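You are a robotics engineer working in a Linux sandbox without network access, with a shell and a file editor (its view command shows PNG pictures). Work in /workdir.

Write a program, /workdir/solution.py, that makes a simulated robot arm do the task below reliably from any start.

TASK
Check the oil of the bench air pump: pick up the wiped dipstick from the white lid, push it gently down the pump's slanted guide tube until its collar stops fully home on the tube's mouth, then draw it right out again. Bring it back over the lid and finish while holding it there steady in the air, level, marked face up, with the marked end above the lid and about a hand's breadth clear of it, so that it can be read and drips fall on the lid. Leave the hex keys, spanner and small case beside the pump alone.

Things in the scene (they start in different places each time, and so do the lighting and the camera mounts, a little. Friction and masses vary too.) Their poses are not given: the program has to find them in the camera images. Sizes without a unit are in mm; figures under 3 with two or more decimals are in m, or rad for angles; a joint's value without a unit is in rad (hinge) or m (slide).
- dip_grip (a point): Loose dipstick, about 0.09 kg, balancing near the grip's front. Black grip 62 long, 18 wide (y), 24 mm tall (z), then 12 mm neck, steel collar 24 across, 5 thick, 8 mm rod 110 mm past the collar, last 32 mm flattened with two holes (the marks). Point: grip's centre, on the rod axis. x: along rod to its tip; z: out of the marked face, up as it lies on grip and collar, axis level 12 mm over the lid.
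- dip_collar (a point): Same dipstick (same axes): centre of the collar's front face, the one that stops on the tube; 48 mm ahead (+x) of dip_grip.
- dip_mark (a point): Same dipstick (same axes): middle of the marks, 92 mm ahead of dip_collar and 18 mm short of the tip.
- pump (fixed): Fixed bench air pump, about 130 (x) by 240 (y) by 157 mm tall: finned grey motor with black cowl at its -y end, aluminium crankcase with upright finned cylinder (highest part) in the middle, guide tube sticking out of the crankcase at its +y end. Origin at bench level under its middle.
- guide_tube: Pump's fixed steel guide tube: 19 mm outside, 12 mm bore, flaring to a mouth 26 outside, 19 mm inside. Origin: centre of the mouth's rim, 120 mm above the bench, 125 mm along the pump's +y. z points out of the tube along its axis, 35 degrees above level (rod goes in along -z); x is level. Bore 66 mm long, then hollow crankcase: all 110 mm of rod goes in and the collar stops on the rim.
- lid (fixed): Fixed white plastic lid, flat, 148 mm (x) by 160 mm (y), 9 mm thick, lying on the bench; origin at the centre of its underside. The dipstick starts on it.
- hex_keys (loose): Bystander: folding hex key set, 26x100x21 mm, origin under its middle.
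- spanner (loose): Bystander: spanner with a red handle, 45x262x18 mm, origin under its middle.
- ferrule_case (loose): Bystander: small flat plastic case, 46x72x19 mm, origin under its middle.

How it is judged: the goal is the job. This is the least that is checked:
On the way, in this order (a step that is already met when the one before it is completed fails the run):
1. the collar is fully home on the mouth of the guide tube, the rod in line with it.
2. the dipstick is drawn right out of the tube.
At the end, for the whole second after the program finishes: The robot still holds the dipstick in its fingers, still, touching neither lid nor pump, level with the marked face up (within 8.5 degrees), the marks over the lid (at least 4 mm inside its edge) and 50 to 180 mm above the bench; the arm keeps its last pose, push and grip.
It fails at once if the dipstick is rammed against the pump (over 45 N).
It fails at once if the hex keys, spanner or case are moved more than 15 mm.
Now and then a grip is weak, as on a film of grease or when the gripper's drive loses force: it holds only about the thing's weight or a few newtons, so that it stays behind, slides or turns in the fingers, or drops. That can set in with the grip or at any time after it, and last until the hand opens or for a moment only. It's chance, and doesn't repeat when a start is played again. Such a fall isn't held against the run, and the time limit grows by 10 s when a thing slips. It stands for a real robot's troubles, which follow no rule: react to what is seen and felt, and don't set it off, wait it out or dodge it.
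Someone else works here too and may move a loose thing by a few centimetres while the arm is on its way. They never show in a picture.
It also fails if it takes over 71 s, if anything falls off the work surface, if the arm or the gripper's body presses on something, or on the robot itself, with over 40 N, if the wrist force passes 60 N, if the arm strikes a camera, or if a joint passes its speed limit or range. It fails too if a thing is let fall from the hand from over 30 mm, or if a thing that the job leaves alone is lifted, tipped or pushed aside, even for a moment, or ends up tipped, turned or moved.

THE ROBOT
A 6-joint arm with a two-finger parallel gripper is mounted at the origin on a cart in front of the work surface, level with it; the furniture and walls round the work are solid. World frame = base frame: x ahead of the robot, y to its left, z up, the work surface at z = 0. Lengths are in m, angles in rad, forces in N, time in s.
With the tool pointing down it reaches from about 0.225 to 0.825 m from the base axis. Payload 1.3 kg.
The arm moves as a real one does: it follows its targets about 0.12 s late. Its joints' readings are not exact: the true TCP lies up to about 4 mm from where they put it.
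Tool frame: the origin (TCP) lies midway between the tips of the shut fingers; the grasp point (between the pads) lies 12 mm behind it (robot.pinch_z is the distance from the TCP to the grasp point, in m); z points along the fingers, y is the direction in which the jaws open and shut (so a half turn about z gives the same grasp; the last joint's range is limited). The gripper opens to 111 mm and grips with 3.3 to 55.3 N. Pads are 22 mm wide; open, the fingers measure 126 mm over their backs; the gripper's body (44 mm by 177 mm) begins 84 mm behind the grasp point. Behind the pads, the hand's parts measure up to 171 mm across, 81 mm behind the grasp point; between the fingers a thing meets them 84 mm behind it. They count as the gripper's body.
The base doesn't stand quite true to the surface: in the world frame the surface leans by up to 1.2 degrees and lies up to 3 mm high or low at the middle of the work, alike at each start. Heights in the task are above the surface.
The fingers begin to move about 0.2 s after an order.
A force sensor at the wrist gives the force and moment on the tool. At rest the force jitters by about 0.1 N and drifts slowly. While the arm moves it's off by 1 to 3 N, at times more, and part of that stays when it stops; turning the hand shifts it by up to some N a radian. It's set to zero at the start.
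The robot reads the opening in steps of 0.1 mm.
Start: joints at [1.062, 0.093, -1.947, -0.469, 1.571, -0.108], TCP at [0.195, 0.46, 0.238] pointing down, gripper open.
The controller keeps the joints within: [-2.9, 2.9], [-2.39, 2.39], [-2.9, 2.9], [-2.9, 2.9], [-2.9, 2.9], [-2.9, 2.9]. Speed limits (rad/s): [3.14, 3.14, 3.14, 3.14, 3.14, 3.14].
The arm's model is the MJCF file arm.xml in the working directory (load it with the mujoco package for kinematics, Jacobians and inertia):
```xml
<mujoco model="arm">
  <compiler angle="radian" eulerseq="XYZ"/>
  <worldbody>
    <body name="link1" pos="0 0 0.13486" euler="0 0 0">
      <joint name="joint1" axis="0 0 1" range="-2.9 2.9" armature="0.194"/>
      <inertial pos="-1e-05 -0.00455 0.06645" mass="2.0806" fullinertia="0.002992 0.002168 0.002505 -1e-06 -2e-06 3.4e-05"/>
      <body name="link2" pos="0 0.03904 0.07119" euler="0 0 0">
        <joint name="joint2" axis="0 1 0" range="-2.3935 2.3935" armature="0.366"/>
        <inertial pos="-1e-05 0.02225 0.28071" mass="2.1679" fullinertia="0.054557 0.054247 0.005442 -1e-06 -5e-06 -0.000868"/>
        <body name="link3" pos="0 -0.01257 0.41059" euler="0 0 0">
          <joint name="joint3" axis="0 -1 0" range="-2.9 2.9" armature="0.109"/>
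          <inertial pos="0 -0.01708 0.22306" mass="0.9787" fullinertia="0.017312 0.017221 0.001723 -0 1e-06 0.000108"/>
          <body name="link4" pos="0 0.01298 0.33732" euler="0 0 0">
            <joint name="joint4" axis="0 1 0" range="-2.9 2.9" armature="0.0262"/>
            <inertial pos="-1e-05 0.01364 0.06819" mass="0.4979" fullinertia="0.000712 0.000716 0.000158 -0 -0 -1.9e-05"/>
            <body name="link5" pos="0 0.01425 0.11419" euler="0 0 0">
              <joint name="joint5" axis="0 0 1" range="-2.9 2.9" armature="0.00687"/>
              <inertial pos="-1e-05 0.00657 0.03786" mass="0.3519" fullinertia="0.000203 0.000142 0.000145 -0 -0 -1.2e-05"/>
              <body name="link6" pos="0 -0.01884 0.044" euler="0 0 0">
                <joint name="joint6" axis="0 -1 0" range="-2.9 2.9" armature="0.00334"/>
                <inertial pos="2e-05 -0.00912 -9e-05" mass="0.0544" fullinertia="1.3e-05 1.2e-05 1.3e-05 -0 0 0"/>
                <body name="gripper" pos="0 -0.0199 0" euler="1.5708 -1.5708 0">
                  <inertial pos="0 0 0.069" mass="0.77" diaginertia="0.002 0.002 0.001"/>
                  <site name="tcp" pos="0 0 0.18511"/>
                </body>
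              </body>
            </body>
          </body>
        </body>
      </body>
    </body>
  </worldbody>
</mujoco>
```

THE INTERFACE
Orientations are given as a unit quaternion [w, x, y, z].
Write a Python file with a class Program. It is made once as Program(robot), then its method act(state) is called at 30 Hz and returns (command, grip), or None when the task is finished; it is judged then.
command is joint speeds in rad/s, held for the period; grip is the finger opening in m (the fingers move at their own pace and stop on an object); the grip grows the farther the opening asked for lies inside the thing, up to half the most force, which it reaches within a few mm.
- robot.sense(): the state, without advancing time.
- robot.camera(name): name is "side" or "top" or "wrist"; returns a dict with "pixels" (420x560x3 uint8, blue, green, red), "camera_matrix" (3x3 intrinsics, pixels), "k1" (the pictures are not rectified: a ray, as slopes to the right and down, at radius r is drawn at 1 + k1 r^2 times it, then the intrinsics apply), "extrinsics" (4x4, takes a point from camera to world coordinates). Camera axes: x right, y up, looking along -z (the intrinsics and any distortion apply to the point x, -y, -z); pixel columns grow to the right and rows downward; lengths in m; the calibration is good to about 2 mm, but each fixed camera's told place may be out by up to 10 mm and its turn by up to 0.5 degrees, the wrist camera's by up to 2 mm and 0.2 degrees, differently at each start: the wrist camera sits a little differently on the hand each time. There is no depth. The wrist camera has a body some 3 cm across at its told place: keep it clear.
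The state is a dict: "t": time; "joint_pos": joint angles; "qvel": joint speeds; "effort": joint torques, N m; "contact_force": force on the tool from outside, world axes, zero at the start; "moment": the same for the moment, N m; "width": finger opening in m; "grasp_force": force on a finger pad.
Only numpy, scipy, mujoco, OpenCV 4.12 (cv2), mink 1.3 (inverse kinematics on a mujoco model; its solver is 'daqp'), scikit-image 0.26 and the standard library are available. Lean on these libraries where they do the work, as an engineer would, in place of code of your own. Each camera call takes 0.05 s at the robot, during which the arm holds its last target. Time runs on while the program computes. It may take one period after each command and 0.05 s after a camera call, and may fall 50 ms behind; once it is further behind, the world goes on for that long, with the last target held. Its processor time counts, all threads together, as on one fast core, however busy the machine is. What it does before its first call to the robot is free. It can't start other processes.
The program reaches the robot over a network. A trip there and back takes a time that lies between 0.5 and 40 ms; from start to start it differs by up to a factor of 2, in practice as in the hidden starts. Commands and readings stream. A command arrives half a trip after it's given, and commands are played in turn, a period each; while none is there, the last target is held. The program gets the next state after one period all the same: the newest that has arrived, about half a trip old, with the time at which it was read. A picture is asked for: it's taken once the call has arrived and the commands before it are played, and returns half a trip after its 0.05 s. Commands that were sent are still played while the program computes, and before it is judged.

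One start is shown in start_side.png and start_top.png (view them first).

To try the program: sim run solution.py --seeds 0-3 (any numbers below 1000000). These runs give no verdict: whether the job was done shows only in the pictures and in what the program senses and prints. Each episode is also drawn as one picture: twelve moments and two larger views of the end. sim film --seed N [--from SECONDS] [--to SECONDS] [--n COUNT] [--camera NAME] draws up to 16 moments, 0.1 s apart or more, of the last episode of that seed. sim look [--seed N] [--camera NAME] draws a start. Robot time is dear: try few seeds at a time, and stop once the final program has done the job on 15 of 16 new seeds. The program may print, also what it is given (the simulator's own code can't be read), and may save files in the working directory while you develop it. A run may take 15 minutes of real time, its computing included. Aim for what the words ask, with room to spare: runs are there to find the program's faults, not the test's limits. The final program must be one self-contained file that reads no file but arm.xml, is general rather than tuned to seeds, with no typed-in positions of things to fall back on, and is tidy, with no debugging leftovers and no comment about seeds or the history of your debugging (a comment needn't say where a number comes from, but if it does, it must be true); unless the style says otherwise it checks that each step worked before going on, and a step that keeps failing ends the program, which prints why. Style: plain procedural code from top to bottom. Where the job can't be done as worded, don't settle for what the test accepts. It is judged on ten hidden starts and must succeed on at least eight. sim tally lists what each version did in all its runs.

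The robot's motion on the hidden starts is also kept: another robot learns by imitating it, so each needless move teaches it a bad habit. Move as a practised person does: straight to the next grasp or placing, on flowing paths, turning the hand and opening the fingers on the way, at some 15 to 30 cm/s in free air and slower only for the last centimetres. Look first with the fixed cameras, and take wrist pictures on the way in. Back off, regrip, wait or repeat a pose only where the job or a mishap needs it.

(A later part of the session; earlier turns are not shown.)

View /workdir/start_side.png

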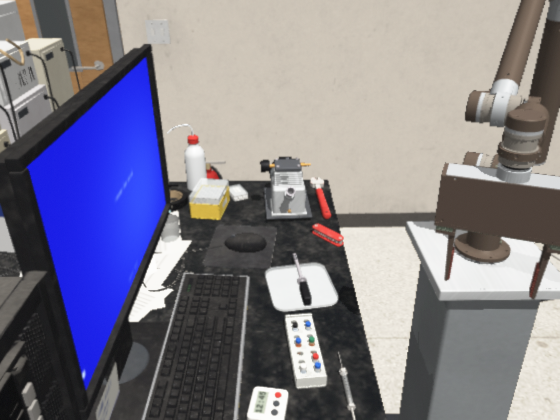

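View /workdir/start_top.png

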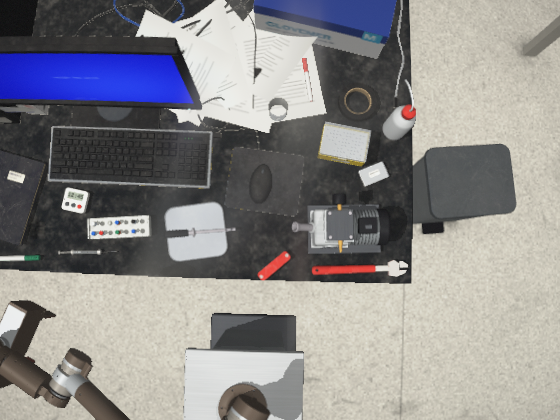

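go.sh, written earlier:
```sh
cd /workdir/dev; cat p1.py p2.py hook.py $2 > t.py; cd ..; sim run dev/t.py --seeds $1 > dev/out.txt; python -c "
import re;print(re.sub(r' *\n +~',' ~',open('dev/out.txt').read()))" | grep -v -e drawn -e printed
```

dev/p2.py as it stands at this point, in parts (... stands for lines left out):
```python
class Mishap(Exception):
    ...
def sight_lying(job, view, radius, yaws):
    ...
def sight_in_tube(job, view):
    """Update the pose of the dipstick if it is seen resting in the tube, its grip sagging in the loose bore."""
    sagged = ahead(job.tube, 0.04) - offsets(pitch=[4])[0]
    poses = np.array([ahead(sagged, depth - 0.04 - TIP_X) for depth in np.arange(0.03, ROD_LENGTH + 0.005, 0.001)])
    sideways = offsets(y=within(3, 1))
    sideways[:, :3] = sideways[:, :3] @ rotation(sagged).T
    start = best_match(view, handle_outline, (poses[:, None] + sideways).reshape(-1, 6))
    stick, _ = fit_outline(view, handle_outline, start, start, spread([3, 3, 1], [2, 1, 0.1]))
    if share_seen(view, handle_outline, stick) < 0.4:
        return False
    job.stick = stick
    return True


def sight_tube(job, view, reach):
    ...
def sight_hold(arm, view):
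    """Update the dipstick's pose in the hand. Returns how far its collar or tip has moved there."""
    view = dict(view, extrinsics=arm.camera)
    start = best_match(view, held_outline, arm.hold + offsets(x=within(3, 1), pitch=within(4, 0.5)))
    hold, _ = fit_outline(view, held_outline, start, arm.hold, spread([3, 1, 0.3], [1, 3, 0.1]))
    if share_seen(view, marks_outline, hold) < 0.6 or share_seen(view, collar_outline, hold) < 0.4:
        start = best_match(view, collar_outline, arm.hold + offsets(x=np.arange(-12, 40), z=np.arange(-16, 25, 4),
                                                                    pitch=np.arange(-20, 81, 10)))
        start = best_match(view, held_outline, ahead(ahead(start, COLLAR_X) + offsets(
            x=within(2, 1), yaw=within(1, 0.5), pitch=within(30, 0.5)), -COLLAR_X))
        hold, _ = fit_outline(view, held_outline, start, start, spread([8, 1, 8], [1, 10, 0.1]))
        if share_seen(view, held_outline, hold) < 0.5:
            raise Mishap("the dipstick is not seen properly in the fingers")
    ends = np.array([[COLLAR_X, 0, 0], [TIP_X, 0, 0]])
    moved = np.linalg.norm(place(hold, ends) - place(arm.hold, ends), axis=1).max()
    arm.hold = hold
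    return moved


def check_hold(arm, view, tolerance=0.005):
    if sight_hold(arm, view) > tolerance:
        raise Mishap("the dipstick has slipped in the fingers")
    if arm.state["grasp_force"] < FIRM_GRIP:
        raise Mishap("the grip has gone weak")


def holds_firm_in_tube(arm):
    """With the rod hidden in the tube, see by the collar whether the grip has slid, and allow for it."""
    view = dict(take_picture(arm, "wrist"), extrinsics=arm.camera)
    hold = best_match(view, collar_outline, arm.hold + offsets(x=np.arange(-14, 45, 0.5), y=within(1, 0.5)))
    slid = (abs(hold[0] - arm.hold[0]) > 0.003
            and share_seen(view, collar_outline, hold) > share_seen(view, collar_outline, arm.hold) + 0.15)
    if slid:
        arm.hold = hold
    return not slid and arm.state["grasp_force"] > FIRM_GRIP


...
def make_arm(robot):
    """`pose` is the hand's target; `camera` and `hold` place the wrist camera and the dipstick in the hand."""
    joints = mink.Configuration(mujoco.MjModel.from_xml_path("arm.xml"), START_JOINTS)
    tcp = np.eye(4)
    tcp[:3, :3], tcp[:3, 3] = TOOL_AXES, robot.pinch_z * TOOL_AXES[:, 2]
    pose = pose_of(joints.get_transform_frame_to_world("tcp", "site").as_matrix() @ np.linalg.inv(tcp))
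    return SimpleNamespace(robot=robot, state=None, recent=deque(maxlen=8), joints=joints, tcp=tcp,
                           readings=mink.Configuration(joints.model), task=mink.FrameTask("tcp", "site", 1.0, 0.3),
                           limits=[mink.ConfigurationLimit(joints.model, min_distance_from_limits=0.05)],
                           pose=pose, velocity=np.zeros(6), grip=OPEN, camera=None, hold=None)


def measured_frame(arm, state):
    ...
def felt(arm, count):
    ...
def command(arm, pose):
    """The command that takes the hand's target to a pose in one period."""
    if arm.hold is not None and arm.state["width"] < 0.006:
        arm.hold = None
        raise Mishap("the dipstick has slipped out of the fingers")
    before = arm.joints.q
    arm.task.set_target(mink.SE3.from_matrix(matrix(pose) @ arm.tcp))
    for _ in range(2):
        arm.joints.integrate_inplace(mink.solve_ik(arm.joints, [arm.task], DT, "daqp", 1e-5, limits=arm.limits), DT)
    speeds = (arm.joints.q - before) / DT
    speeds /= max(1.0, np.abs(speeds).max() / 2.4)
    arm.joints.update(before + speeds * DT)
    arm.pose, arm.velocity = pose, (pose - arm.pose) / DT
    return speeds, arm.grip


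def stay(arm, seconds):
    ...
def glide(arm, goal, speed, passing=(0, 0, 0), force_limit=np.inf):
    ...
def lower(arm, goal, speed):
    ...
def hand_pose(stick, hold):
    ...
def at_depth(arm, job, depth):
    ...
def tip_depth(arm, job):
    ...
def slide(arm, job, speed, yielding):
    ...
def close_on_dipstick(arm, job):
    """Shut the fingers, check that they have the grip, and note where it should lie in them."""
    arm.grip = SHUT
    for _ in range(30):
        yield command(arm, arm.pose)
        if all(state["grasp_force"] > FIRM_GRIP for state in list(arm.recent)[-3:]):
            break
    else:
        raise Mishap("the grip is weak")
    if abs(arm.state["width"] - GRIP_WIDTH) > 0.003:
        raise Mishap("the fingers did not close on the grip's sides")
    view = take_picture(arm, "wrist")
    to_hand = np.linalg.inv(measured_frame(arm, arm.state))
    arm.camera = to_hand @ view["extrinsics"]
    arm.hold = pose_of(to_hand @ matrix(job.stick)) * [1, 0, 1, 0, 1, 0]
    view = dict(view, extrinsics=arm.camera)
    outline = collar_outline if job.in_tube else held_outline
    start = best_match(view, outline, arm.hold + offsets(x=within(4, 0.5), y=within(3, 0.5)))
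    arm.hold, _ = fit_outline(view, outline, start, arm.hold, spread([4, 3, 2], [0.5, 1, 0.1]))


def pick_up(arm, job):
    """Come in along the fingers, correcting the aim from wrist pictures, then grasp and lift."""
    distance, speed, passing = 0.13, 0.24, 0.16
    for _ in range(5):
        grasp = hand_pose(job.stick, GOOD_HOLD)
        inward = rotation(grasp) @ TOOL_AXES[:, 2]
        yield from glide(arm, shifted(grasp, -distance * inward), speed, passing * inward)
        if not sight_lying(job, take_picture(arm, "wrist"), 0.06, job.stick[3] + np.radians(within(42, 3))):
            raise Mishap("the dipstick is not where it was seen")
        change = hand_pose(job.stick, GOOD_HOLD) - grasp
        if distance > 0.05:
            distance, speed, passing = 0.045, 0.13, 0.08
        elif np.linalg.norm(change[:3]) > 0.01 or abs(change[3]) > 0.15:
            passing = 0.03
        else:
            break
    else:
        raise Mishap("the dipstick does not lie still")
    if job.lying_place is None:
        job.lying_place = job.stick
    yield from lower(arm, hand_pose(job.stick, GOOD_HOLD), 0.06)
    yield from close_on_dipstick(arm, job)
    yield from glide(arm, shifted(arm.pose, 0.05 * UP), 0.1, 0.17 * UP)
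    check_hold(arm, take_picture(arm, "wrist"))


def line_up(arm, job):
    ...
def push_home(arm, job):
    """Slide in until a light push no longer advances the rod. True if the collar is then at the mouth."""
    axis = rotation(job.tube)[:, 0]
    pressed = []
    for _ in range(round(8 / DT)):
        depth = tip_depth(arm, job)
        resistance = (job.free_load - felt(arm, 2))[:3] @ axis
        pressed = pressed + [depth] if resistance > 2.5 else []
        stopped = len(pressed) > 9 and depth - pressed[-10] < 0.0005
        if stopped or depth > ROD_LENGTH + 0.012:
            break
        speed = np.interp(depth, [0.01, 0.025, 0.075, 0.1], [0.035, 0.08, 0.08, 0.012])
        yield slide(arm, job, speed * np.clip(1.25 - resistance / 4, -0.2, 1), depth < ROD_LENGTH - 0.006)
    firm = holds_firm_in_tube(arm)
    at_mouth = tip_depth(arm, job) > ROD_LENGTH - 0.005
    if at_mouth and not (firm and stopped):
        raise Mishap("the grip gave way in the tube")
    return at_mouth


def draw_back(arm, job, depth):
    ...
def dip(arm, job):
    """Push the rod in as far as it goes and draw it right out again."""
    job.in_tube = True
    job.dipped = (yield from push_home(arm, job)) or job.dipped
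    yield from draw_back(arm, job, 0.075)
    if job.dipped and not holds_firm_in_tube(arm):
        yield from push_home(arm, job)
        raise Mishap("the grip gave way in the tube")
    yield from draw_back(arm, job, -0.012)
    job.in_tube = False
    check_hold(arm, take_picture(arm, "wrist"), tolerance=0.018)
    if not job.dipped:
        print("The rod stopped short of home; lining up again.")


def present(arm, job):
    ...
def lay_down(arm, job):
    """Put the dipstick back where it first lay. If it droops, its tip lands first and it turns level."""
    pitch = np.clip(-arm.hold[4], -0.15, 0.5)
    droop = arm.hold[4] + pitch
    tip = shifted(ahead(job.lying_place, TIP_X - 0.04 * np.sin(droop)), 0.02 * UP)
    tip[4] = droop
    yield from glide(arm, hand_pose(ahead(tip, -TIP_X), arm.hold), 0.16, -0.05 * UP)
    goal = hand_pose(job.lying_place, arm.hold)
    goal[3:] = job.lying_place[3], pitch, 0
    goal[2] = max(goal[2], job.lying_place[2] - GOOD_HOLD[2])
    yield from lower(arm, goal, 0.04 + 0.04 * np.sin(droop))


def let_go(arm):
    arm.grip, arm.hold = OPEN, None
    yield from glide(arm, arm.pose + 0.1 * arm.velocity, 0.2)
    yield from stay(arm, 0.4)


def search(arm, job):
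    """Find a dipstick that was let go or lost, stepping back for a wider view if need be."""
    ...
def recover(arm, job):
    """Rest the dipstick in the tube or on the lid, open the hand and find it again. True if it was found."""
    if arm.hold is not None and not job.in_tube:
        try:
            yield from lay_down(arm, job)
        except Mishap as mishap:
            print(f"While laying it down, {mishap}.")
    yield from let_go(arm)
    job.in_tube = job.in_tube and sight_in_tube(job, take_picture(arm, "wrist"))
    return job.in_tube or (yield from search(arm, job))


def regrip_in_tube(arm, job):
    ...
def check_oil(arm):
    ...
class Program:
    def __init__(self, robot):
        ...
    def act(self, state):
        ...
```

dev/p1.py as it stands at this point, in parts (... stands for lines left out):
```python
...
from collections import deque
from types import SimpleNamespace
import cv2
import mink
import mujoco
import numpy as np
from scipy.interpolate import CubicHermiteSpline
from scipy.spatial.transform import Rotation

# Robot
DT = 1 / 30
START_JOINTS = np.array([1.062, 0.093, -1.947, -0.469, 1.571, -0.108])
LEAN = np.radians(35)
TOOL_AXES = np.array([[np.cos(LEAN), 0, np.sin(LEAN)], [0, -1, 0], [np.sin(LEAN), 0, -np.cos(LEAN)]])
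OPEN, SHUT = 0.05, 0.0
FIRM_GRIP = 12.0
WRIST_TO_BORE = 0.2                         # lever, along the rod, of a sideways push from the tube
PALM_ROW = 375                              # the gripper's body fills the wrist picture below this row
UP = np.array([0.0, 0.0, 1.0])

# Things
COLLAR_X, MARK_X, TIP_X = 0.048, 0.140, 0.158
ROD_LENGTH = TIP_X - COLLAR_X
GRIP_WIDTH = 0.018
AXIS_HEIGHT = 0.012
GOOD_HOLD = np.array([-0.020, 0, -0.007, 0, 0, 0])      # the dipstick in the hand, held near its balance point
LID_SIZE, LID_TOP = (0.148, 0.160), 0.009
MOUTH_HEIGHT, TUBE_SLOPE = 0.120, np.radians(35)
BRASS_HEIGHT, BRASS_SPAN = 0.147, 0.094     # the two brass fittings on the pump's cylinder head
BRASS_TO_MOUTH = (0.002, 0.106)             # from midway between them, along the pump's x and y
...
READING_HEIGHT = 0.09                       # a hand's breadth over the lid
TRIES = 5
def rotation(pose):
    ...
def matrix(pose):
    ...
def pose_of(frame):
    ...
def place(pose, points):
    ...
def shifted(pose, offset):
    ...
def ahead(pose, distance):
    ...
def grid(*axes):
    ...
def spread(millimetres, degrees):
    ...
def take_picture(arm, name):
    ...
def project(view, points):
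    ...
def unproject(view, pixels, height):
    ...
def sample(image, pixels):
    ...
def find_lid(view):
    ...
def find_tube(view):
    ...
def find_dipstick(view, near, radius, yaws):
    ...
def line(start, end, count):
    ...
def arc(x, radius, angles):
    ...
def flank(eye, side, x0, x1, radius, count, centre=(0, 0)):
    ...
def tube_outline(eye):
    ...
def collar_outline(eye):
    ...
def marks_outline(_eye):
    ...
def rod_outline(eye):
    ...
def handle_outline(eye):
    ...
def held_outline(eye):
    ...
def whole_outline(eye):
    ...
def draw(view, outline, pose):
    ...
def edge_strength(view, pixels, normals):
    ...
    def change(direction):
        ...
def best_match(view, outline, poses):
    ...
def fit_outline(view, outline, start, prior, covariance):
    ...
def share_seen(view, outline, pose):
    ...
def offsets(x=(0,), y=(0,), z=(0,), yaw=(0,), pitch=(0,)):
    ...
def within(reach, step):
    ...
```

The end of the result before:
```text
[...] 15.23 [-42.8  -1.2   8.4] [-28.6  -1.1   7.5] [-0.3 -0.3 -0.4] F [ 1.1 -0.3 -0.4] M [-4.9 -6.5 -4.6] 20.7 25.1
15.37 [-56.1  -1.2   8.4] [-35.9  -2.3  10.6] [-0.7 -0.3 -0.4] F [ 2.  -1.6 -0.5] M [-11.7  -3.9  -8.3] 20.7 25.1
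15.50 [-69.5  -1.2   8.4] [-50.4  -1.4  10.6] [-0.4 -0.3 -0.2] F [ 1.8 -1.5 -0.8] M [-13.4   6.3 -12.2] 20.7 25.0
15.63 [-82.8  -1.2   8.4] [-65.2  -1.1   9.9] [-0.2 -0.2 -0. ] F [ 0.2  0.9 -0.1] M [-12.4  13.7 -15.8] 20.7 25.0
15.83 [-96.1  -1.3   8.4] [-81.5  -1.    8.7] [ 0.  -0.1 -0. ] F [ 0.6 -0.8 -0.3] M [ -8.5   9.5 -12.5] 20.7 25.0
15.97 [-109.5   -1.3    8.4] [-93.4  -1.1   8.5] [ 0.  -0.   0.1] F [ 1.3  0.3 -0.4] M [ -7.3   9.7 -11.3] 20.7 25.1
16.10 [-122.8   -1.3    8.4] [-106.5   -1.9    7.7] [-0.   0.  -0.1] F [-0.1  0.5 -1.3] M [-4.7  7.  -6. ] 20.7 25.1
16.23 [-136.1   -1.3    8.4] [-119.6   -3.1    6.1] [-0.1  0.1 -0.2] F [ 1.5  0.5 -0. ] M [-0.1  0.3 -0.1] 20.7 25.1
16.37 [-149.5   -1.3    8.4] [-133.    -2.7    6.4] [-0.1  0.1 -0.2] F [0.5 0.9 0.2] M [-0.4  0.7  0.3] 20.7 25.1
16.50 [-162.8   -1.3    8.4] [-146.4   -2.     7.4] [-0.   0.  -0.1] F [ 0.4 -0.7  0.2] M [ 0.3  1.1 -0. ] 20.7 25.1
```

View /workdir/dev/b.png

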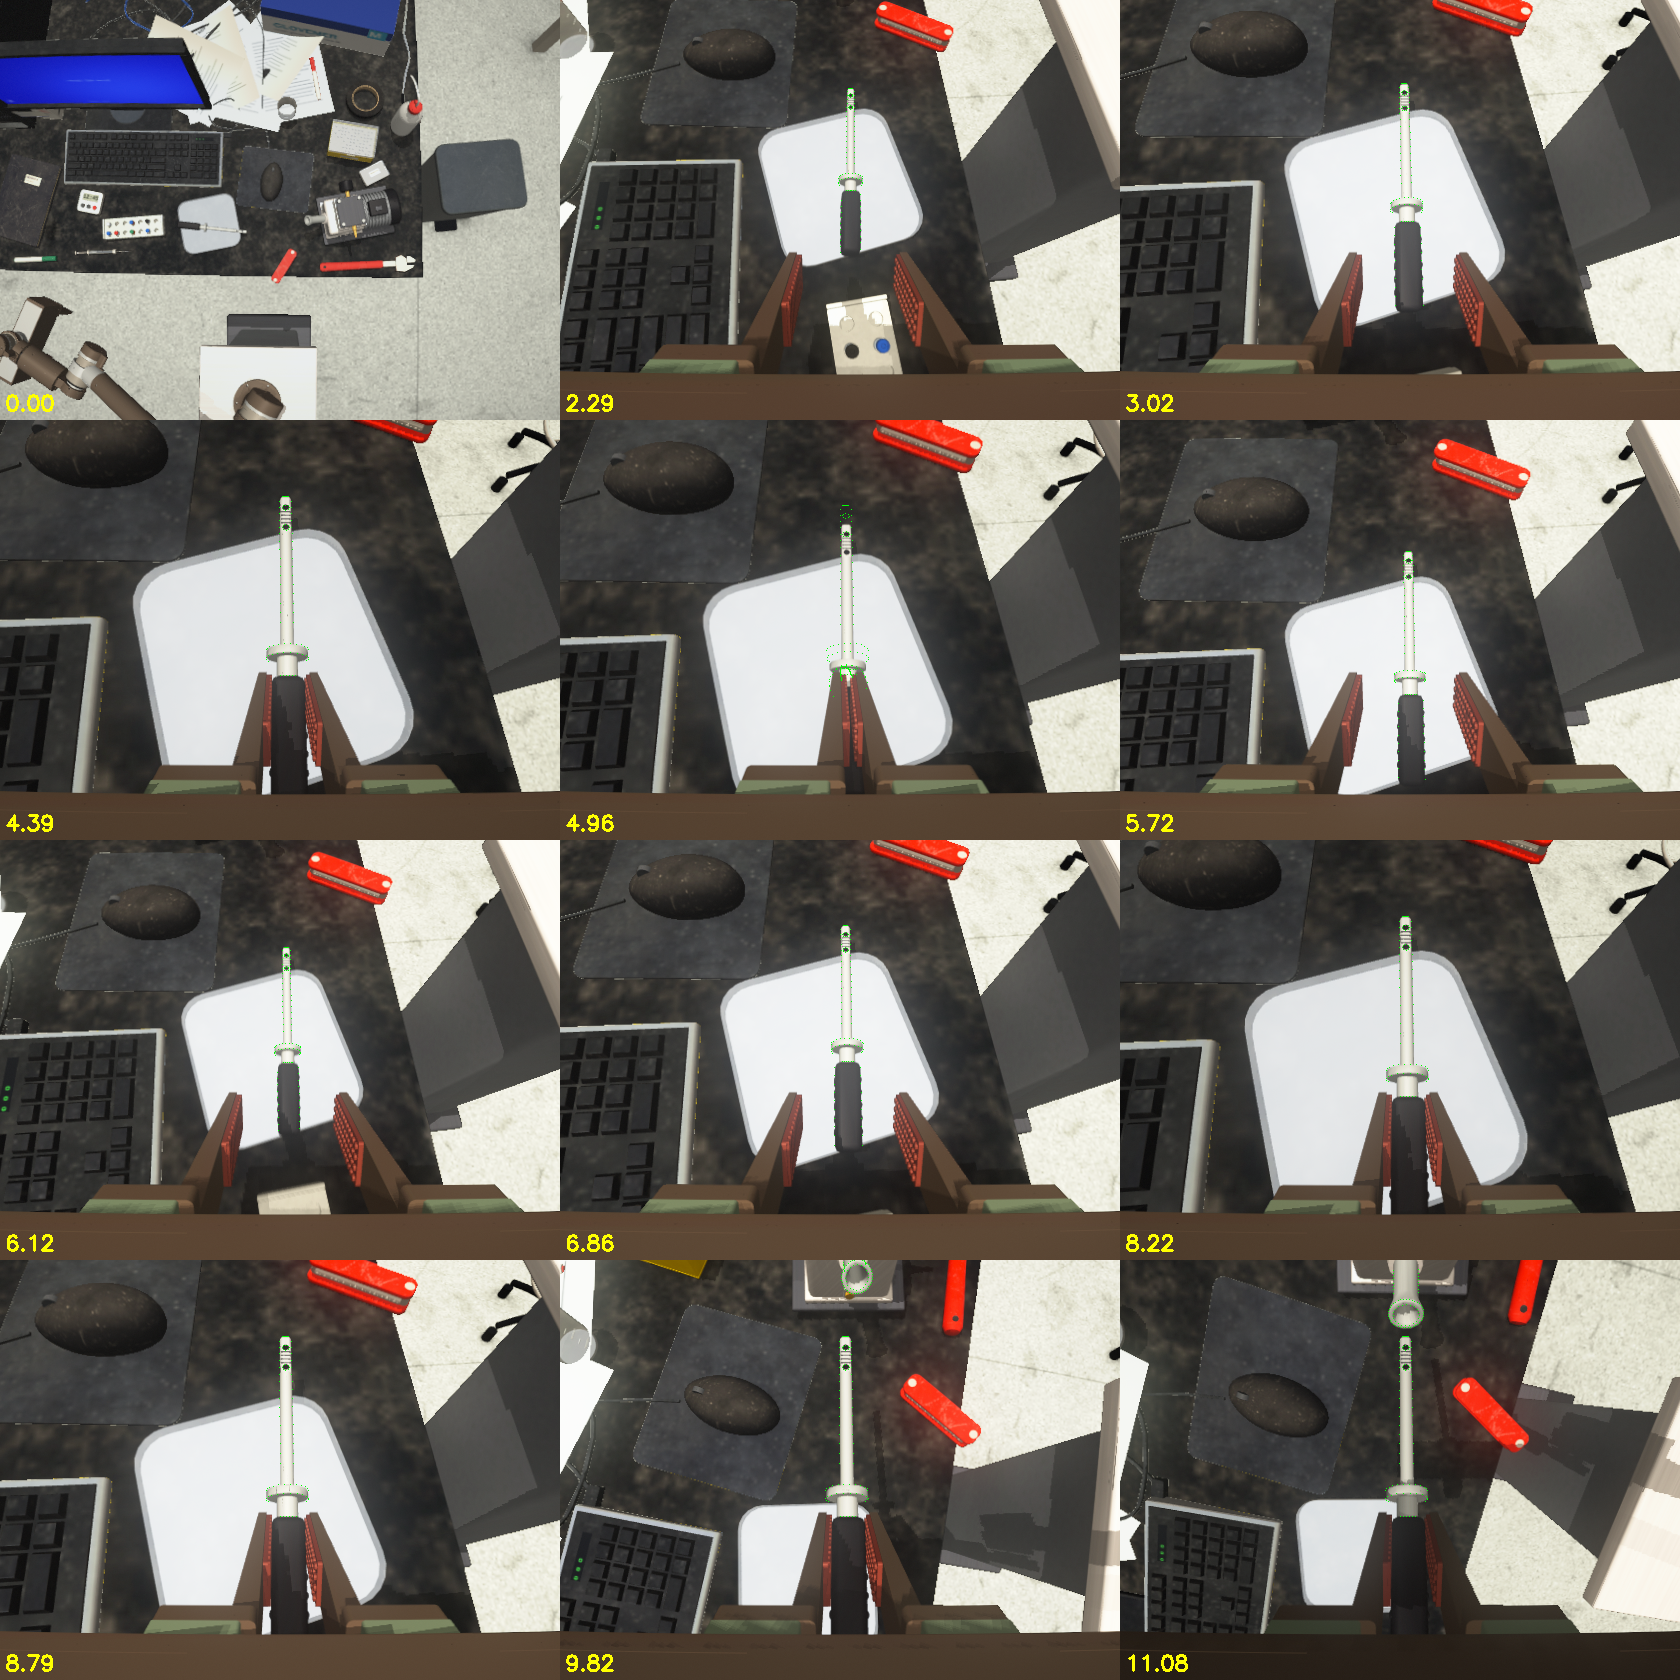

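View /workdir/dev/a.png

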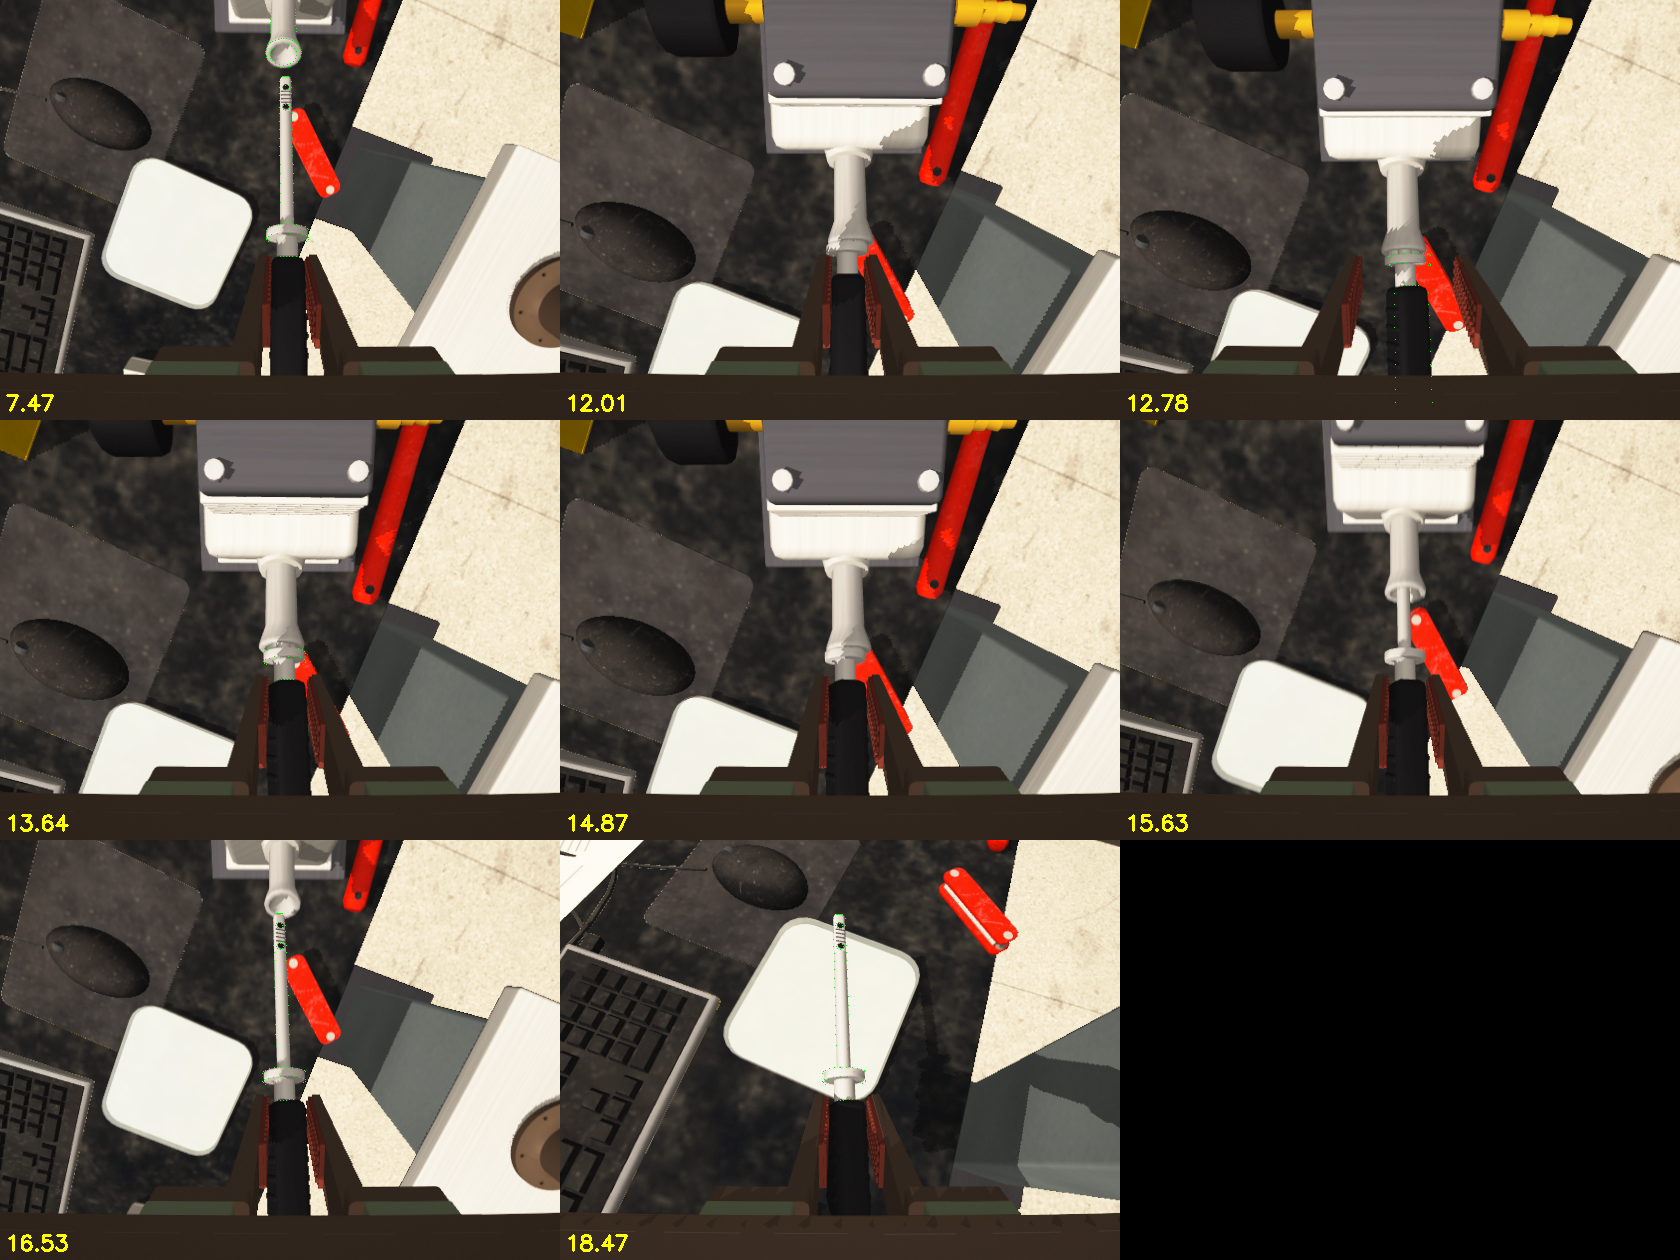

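```bash
cd /workdir/dev; python - <<'E'
s=open('p2.py').read()
def R(a,b):
    global s
    assert s.count(a)==1,a
    s=s.replace(a,b)
R("    if share_seen(view, handle_outline, stick) < 0.4:","    if share_seen(view, collar_outline, stick) < 0.4:")
R("        if share_seen(view, held_outline, hold) < 0.5:","        if share_seen(view, marks_outline, hold) < 0.5 or share_seen(view, collar_outline, hold) < 0.4:")
R('''        raise Mishap("the dipstick has slipped in the fingers")
    if arm.state["grasp_force"] < FIRM_GRIP:
        raise Mishap("the grip has gone weak")
''','''        raise Mishap("the dipstick has slipped in the fingers")
''')
R('''out of the fingers")
''','''out of the fingers")
    if arm.carrying and all(state["grasp_force"] < FIRM_GRIP for state in list(arm.recent)[-3:]):
        raise Mishap("the grip has gone weak")
''')
R("camera=None, hold=None)","camera=None, hold=None, carrying=False)")
R('''    if abs(arm.state["width"] - GRIP_WIDTH) > 0.003:
        raise Mishap("the fingers did not close on the grip's sides")
''','''    if not (job.in_tube or holds_square(arm)):
        raise Mishap("the fingers did not close flat on the grip's sides")
''')
R('''    else:
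        raise Mishap("the grip is weak")''','''    else:
        job.in_tube = job.in_tube and arm.state["width"] > EMPTY_WIDTH
        raise Mishap("the fingers got no firm grip")''')
R('arm.state["width"] < 0.006','arm.state["width"] < EMPTY_WIDTH')
R('''def holds_firm_in_tube''','''def holds_square(arm):
    """A grip that has rolled between the pads keeps them farther apart than its width."""
    return abs(arm.state["width"] - GRIP_WIDTH) < 0.001


def holds_firm_in_tube''')
R('''    distance, speed, passing = 0.13, 0.24, 0.16
''','''    far_look, near_look = (0.13, 0.24, 0.16), (0.045, 0.13, 0.08)
    distance, speed, passing = far_look if np.linalg.norm(arm.pose[:3] - job.stick[:3]) > 0.12 else near_look
''')
R("passing = 0.045, 0.13, 0.08\n","passing = near_look\n")
R('''    yield from glide(arm, shifted(arm.pose, 0.05 * UP)''','''    arm.carrying = True
    yield from glide(arm, shifted(arm.pose, 0.05 * UP)''')
R("ROD_LENGTH + 0.012","ROD_LENGTH + 0.013")
R("[0.01, 0.025, 0.075, 0.1], [0.035, 0.08, 0.08, 0.012]","[0.008, 0.022, 0.077, 0.102], [0.035, 0.08, 0.08, 0.01]")
R('''    at_mouth = tip_depth(arm, job) > ROD_LENGTH - 0.005
    if at_mouth and not (firm and stopped):
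        raise Mishap("the grip gave way in the tube")
    return at_mouth''','''    home = stopped and abs(tip_depth(arm, job) - ROD_LENGTH) < 0.005
    if home and not firm:
        raise Mishap("the grip gave way in the tube")
    return home''')
R('''    job.in_tube = True
''','''    job.in_tube, arm.carrying = True, False
''')
R('''    job.in_tube = False
    check_hold(arm, take_picture(arm, "wrist"), tolerance=0.018)
''','''    job.in_tube, arm.carrying = False, True
    check_hold(arm, take_picture(arm, "wrist"), tolerance=0.018)
    if not holds_square(arm):
        raise Mishap("the dipstick has rolled in the fingers")
''')
R('''    yield from glide(arm, hand_pose(ahead(tip, -TIP_X), arm.hold), 0.16, -0.05 * UP)
''','')
R('''    yield from lower(arm, goal, 0.04 +''','''    if np.linalg.norm(goal[:3] - arm.pose[:3]) > 0.06:
        yield from glide(arm, hand_pose(ahead(tip, -TIP_X), arm.hold), 0.16, -0.05 * UP, force_limit=12)
    yield from lower(arm, goal, 0.04 +''')
R('''def let_go(arm):
    arm.grip, arm.hold = OPEN, None
    yield from glide(arm, arm.pose + 0.1 * arm.velocity, 0.2)''','''def let_go(arm, job):
    """Open the hand while coming to rest, easing off any push on the tube."""
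    arm.grip, arm.hold = OPEN, None
    yield from glide(arm, ahead(arm.pose + 0.1 * arm.velocity, -0.008 * job.in_tube), 0.2)''')
R("let_go(arm)\n","let_go(arm, job)\n")
R('''    if arm.hold is not None and not job.in_tube:''','''    arm.carrying = False
    if arm.hold is not None and not job.in_tube:''')
open('p2.py','w').write(s)
E
sed -i 's/^FIRM_GRIP = 12.0/FIRM_GRIP, EMPTY_WIDTH = 12.0, 0.006/' p1.py
cat > f1.py <<'E'
def _fault(s,st,r):
    k=int(_L['pics'][0]['pixels'].sum())%100000
    t0={912:5.4,83325:12.9,36327:6.4,3101:10.6,78369:13.3,3532:5.9}[k]
    return (r[0],0.022) if t0<st['t']<t0+.35 else r
E
bash go.sh 0-5 f1.py
```

```text
seed 0: stopped at 12.68 s: the force at the wrist passed 60 N (12.68 s)
  peaks (forces smoothed over 0.04 s; joint_speed as a share of its limit): {'wrist_N': 60.51, 'joint_speed': 0.54}
      2.42 whole [ 503.7  204.9   22.3 -103.4    0.1    0. ] ~whole 0.89 
      3.12 whole [ 502.8  203.6   21.4 -103.3    0.1    0. ] ~whole 0.91 
      4.47 held [-18.8   0.3  -7.5   0.    0.1   0. ]
      5.03 held [-18.8   0.3  -7.5   0.    0.1   0. ] ~marks 1.00 ~collar 0.81 x=-18.8
    At 5.7 s, the grip has gone weak.
    While laying it down, the dipstick has slipped out of the fingers.
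      6.83 whole [576.6 146.   14.5 -94.3  -1.7  -0. ] ~whole 0.66 
      7.35 whole [577.7 145.   14.9 -95.4  -1.8   0. ] ~whole 0.72 
    At 9.1 s, the fingers got no firm grip.
      9.84 whole [578.3 156.8  15.  -91.8   0.4   0. ] ~whole 0.73 
      10.20 whole [579.3 156.5  14.1 -92.3   0.2  -0. ] ~whole 0.85 
    At 12.1 s, the fingers got no firm grip.
seed 1: ran (37.23 s, 1.09 s of it while the program computed)
  peaks (forces smoothed over 0.04 s; joint_speed as a share of its limit): {'wrist_N': 8.27, 'joint_speed': 0.63}
      2.23 whole [480.1 140.6  22.5 -91.    0.1  -0. ] ~whole 0.92 
      2.98 whole [480.2 138.9  21.7 -91.1  -0.   -0. ] ~whole 0.91 
      4.35 held [-18.6   2.   -8.    0.3   0.   -0. ]
      4.92 held [-18.6   1.9  -8.    0.4   0.   -0. ] ~marks 0.92 ~collar 0.91 x=-18.6
      5.92 held [-18.6   2.1  -8.    0.3  -0.   -0. ] ~marks 0.92 ~collar 0.84 x=-18.6
      5.92 tube [452.9 -89.  117.7 -73.3  34.9   0. ] ~tube 0.58 
      7.28 held [-18.5   2.1  -8.1   0.3  -0.   -0. ] ~marks 0.83 ~collar 0.84 x=-18.5
      7.28 tube [453.3 -88.1 118.2 -73.   34.8   0. ] ~tube 0.67 
      12.11 held [-18.5   2.1  -8.2   0.3  -0.7  -0. ] ~marks 1.00 ~collar 0.78 x=-18.5
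    At 13.2 s, the grip has gone weak.
    While laying it down, the dipstick has slipped out of the fingers.
      15.48 whole [395.6 228.1  16.2 -94.7   1.    0. ] ~whole 0.40 
      15.48 whole [ 589.6   67.8   17.5 -270.    -0.7    0. ] ~whole 0.40 
      16.14 whole [391.5 214.9  15.2 -93.1  -0.6  -0. ] ~whole 0.72 
      16.81 whole [391.4 215.7  10.8 -93.3  -2.1  -0. ] ~whole 0.67 
      17.53 whole [392.  214.3   9.1 -93.7  -2.6  -0. ] ~whole 0.57 
    At 18.9 s, the fingers did not close flat on the grip's sides.
      21.12 whole [394.1 214.   22.1 -93.4   2.6   0. ] ~whole 0.72 
      21.68 whole [393.5 215.   12.1 -93.2  -1.2   0. ] ~whole 0.71 
      22.45 whole [394.5 213.7   8.9 -93.8  -2.3   0. ] ~whole 0.62 
    At 23.8 s, the fingers did not close flat on the grip's sides.
      26.02 whole [396.3 214.   21.5 -94.8   2.2   0. ] ~whole 0.71 
      26.62 whole [395.4 215.   11.5 -94.4  -1.6   0. ] ~whole 0.68 
      27.39 whole [397.  214.    9.6 -95.3  -2.3   0. ] ~whole 0.61 
    At 28.7 s, the fingers did not close flat on the grip's sides.
      30.87 whole [398.4 213.9  22.1 -97.5   2.5   0. ] ~whole 0.78 
      31.43 whole [398.8 214.6  11.2 -97.7  -1.6   0. ] ~whole 0.69 
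      32.20 whole [399.2 213.9   9.7 -98.   -2.2   0. ] ~whole 0.56 
    At 33.5 s, the fingers did not close flat on the grip's sides.
      35.80 whole [ 400.3  213.8   20.9 -100.1    2.1    0. ] ~whole 0.73 
    Stopped: the job failed 5 times.
    log 83325
seed 2: ran (45.73 s, 1.27 s of it while the program computed)
  peaks (forces smoothed over 0.04 s; joint_speed as a share of its limit): {'wrist_N': 40.03, 'joint_speed': 0.92}
      2.02 whole [464.  194.8  22.2 -76.6   0.    0. ] ~whole 0.92 
      2.76 whole [464.2 193.5  20.8 -76.4  -0.1   0. ] ~whole 0.94 
      4.12 held [-18.8   0.4  -8.1  -0.1  -0.1   0. ]
      4.68 held [-18.7   0.3  -8.1  -0.   -0.    0. ] ~marks 0.83 ~collar 0.88 x=-18.7
      5.88 held [-18.8  -0.1  -8.2   0.1  -0.    0. ] ~marks 0.83 ~collar 0.75 x=-18.8
      5.88 tube [ 521.8 -103.   119.2 -105.5   34.9    0. ] ~tube 0.91 
    At 6.7 s, the grip has gone weak.
    While laying it down, the dipstick has slipped out of the fingers.
      7.82 whole [ 562.4   45.8   10.2 -180.9   -1.     0. ] ~whole 0.61 
      11.78 whole [ 564.4   54.    14.1 -177.     0.4    0. ] ~whole 0.83 
    At 16.6 s, the dipstick is not where it was seen.
      17.38 whole [ 567.2   38.8    3.2 -223.6    2.2   -0. ] ~whole 0.14 
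      17.38 whole [ 566.    33.1   11.7 -227.9    1.6   -0. ] ~whole 0.19 
      17.38 whole [ 566.    33.1   11.7 -227.9    1.6   -0. ] ~whole 0.19 
      18.64 whole [ 563.5   42.1   21.3 -256.5   -4.1    0. ] ~whole 0.57 
    At 21.7 s, the dipstick is not where it was seen.
      27.27 whole [565.2  46.3  15.9 105.6  -6.8   0. ] ~whole 0.54 
    At 30.2 s, the dipstick is not where it was seen.
      30.96 whole [742.9  65.6   8.8  88.4  -2.5   0. ] ~whole 0.31 
      30.96 whole [742.9  65.6   8.8  88.4  -2.5   0. ] ~whole 0.31 
      34.01 whole [ 558.8 -143.4   15.5  169.1    1.9   -0. ] ~whole 0.31 
      35.80 whole [562.6  47.8  17.2 104.3  -9.2  -0. ] ~whole 0.61 
    At 38.7 s, the dipstick is not where it was seen.
      39.46 whole [600.6  66.3   5.   93.7   3.4  -0. ] ~whole 0.28 
      39.46 whole [600.6  66.3   5.   93.7   3.4  -0. ] ~whole 0.28 
      44.36 whole [562.1  46.9  17.6 103.1  -8.   -0. ] ~whole 0.53 
    Stopped: the job failed 5 times.
    log 36327
seed 3: ran (21.11 s)
  peaks (forces smoothed over 0.04 s; joint_speed as a share of its limit): {'wrist_N': 18.14, 'joint_speed': 0.52}
      2.33 whole [485.6 139.4  22.8 -99.    0.1   0. ] ~whole 0.92 
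      2.98 whole [485.4 138.3  22.2 -99.1   0.1   0. ] ~whole 0.92 
      4.34 held [-18.6   0.7  -7.9   0.1  -0.1   0. ]
      4.90 held [-18.6   0.8  -7.9   0.   -0.1   0. ] ~marks 0.88 ~collar 0.84 x=-18.6
      5.79 held [-18.4   0.7  -8.    0.1   0.    0. ] ~marks 0.83 ~collar 0.81 x=-18.4
      5.79 tube [ 461.5 -126.1  120.2  -86.1   34.9   -0. ] ~tube 0.82 
      6.88 held [-18.5   0.6  -8.    0.1  -0.    0. ] ~marks 0.79 ~collar 0.75 x=-18.5
      6.88 tube [ 462.  -126.7  121.6  -86.    35.7   -0. ] ~tube 0.84 ~collar 0.81 x=10.5 ~collar 0.09 x=-18.5 ~collar 0.47 x=21.5 ~collar 0.03 x=10.5
    At 12.4 s, the grip gave way in the tube.
      13.17 handle [458.4 -83.2 144.5 -86.7  32.1  -0. ] ~collar 0.69 x=458.4
      14.47 collar [-20.5   1.   -9.    0.   -0.3   0. ]
      17.77 held [-20.2   1.3  -9.    0.1  -2.7   0. ] ~marks 1.00 ~collar 0.66 x=-20.2
      19.70 held [-20.3   1.2  -9.1   0.2  -2.6   0. ] ~marks 0.92 ~collar 0.84 x=-20.3
    Done: the dipstick went home, came out and is held over the lid.
    log 3101
seed 4: ran (25.32 s, 0.7 s of it while the program computed)
  peaks (forces smoothed over 0.04 s; joint_speed as a share of its limit): {'wrist_N': 8.64, 'joint_speed': 0.75}
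      2.09 whole [466.5 174.4  21.4 -80.7   0.1  -0. ] ~whole 0.87 
      2.82 whole [466.8 173.3  21.8 -80.6   0.2  -0. ] ~whole 0.85 
      4.18 held [-18.7   0.7  -7.5   0.2   0.2   0. ]
      4.75 held [-18.8   0.7  -7.5   0.2   0.2   0. ] ~marks 0.96 ~collar 0.75 x=-18.8
      5.72 held [-18.7   0.8  -7.5   0.1   0.2   0. ] ~marks 0.92 ~collar 0.91 x=-18.7
      5.72 tube [ 513.7  -86.8  118.3 -100.7   34.9    0. ] ~tube 0.78 
      6.94 held [-18.5   0.6  -7.6   0.2  -1.3   0. ] ~marks 1.00 ~collar 0.50 x=-18.5
      6.94 tube [ 514.   -86.4  120.1 -100.4   35.8   -0. ] ~tube 0.84 
      12.00 held [-18.6   0.6  -7.7   0.1  -1.5   0. ] ~marks 0.75 ~collar 0.59 x=-18.6
    At 13.6 s, the grip has gone weak.
    While laying it down, the dipstick has slipped out of the fingers.
      14.73 whole [ 510.2  175.2   20.9 -101.4   -1.     0. ] ~whole 0.19 
      14.73 whole [ 510.2  175.2   20.9 -101.4   -1.     0. ] ~whole 0.19 
      14.73 whole [ 510.2  175.2   20.9 -101.4   -1.     0. ] ~whole 0.19 
      15.93 whole [587.9  66.2  16.4  89.4   0.4   0. ] ~whole 0.46 
      18.68 whole [597.2  60.   15.4  90.6  -0.1   0. ] ~whole 0.32 
    At 18.7 s, the dipstick is not where it was seen.
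      19.44 whole [595.5  59.4  16.1  90.   -3.2   0. ] ~whole 0.27 
      19.44 whole [595.5  59.4  16.1  90.   -3.2   0. ] ~whole 0.27 
      19.44 whole [595.5  59.4  16.1  90.   -3.2   0. ] ~whole 0.27 
      23.79 whole [591.4  70.2  18.2  91.    0.9   0. ] ~whole 0.37 
      23.79 whole [591.4  70.2  18.2  91.    0.9   0. ] ~whole 0.37 
      23.79 whole [591.4  70.2  18.2  91.    0.9   0. ] ~whole 0.37 
    Stopped: the dipstick cannot be found.
    log 78369
seed 5: ran (21.88 s, 0.15 s of it while the program computed)
  peaks (forces smoothed over 0.04 s; joint_speed as a share of its limit): {'wrist_N': 38.6, 'joint_speed': 0.54}
      2.52 whole [ 477.1  146.    22.1 -113.7    0.3    0. ] ~whole 0.91 
      3.22 whole [ 476.9  145.3   22.5 -113.8    0.4    0. ] ~whole 0.89 
      4.58 held [-18.8   0.2  -7.6  -0.    0.1   0. ]
      5.15 held [-18.7   0.2  -7.6  -0.    0.1   0. ] ~marks 0.96 ~collar 0.69 x=-18.7
      6.11 held [-18.7  -0.4  -7.7   0.2   0.2   0. ] ~marks 0.83 ~collar 0.78 x=-18.7
      6.11 tube [ 522.1  -96.4  118.6 -100.1   35.     0. ] ~tube 0.62 
    At 6.3 s, the grip has gone weak.
    While laying it down, the dipstick has slipped out of the fingers.
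      7.33 whole [ 567.6  112.5   15.7 -106.    -0.6   -0. ] ~whole 0.66 
      7.83 whole [ 567.6  112.7    9.2 -106.    -3.1   -0. ] ~whole 0.73 
      8.60 whole [ 567.1  112.4    9.3 -105.9   -3.2   -0. ] ~whole 0.70 
    At 10.2 s, the fingers did not close flat on the grip's sides.
      10.87 whole [ 560.5  117.1   17.6 -102.6   -1.2    0. ] ~whole 0.57 
      11.26 whole [ 561.   117.6   18.4 -102.9   -1.1    0. ] ~whole 0.62 
    At 12.6 s, the fingers did not close flat on the grip's sides.
      13.25 whole [ 560.3  114.3    9.9 -102.9   -3.1   -0. ] ~whole 0.70 
      13.62 whole [ 560.7  114.7   10.5 -103.    -3.    -0. ] ~whole 0.69 
    At 14.8 s, the fingers did not close flat on the grip's sides.
      15.48 whole [ 583.8  -11.4   15.6 -191.     0.1   -0. ] ~whole 0.31 
      16.93 whole [ 561.7  114.    13.8 -103.8   -0.3   -0. ] ~whole 0.72 
      17.55 whole [ 559.7  113.7    6.2 -103.2   -3.6   -0. ] ~whole 0.65 
      18.32 whole [ 559.9  113.     6.7 -103.5   -3.7   -0. ] ~whole 0.63 
    At 19.8 s, the fingers did not close flat on the grip's sides.
      20.52 whole [ 560.8  118.6   21.8 -102.6   -0.2    0. ] ~whole 0.53 
    Stopped: the job failed 5 times.
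    log 3532
6 run
```

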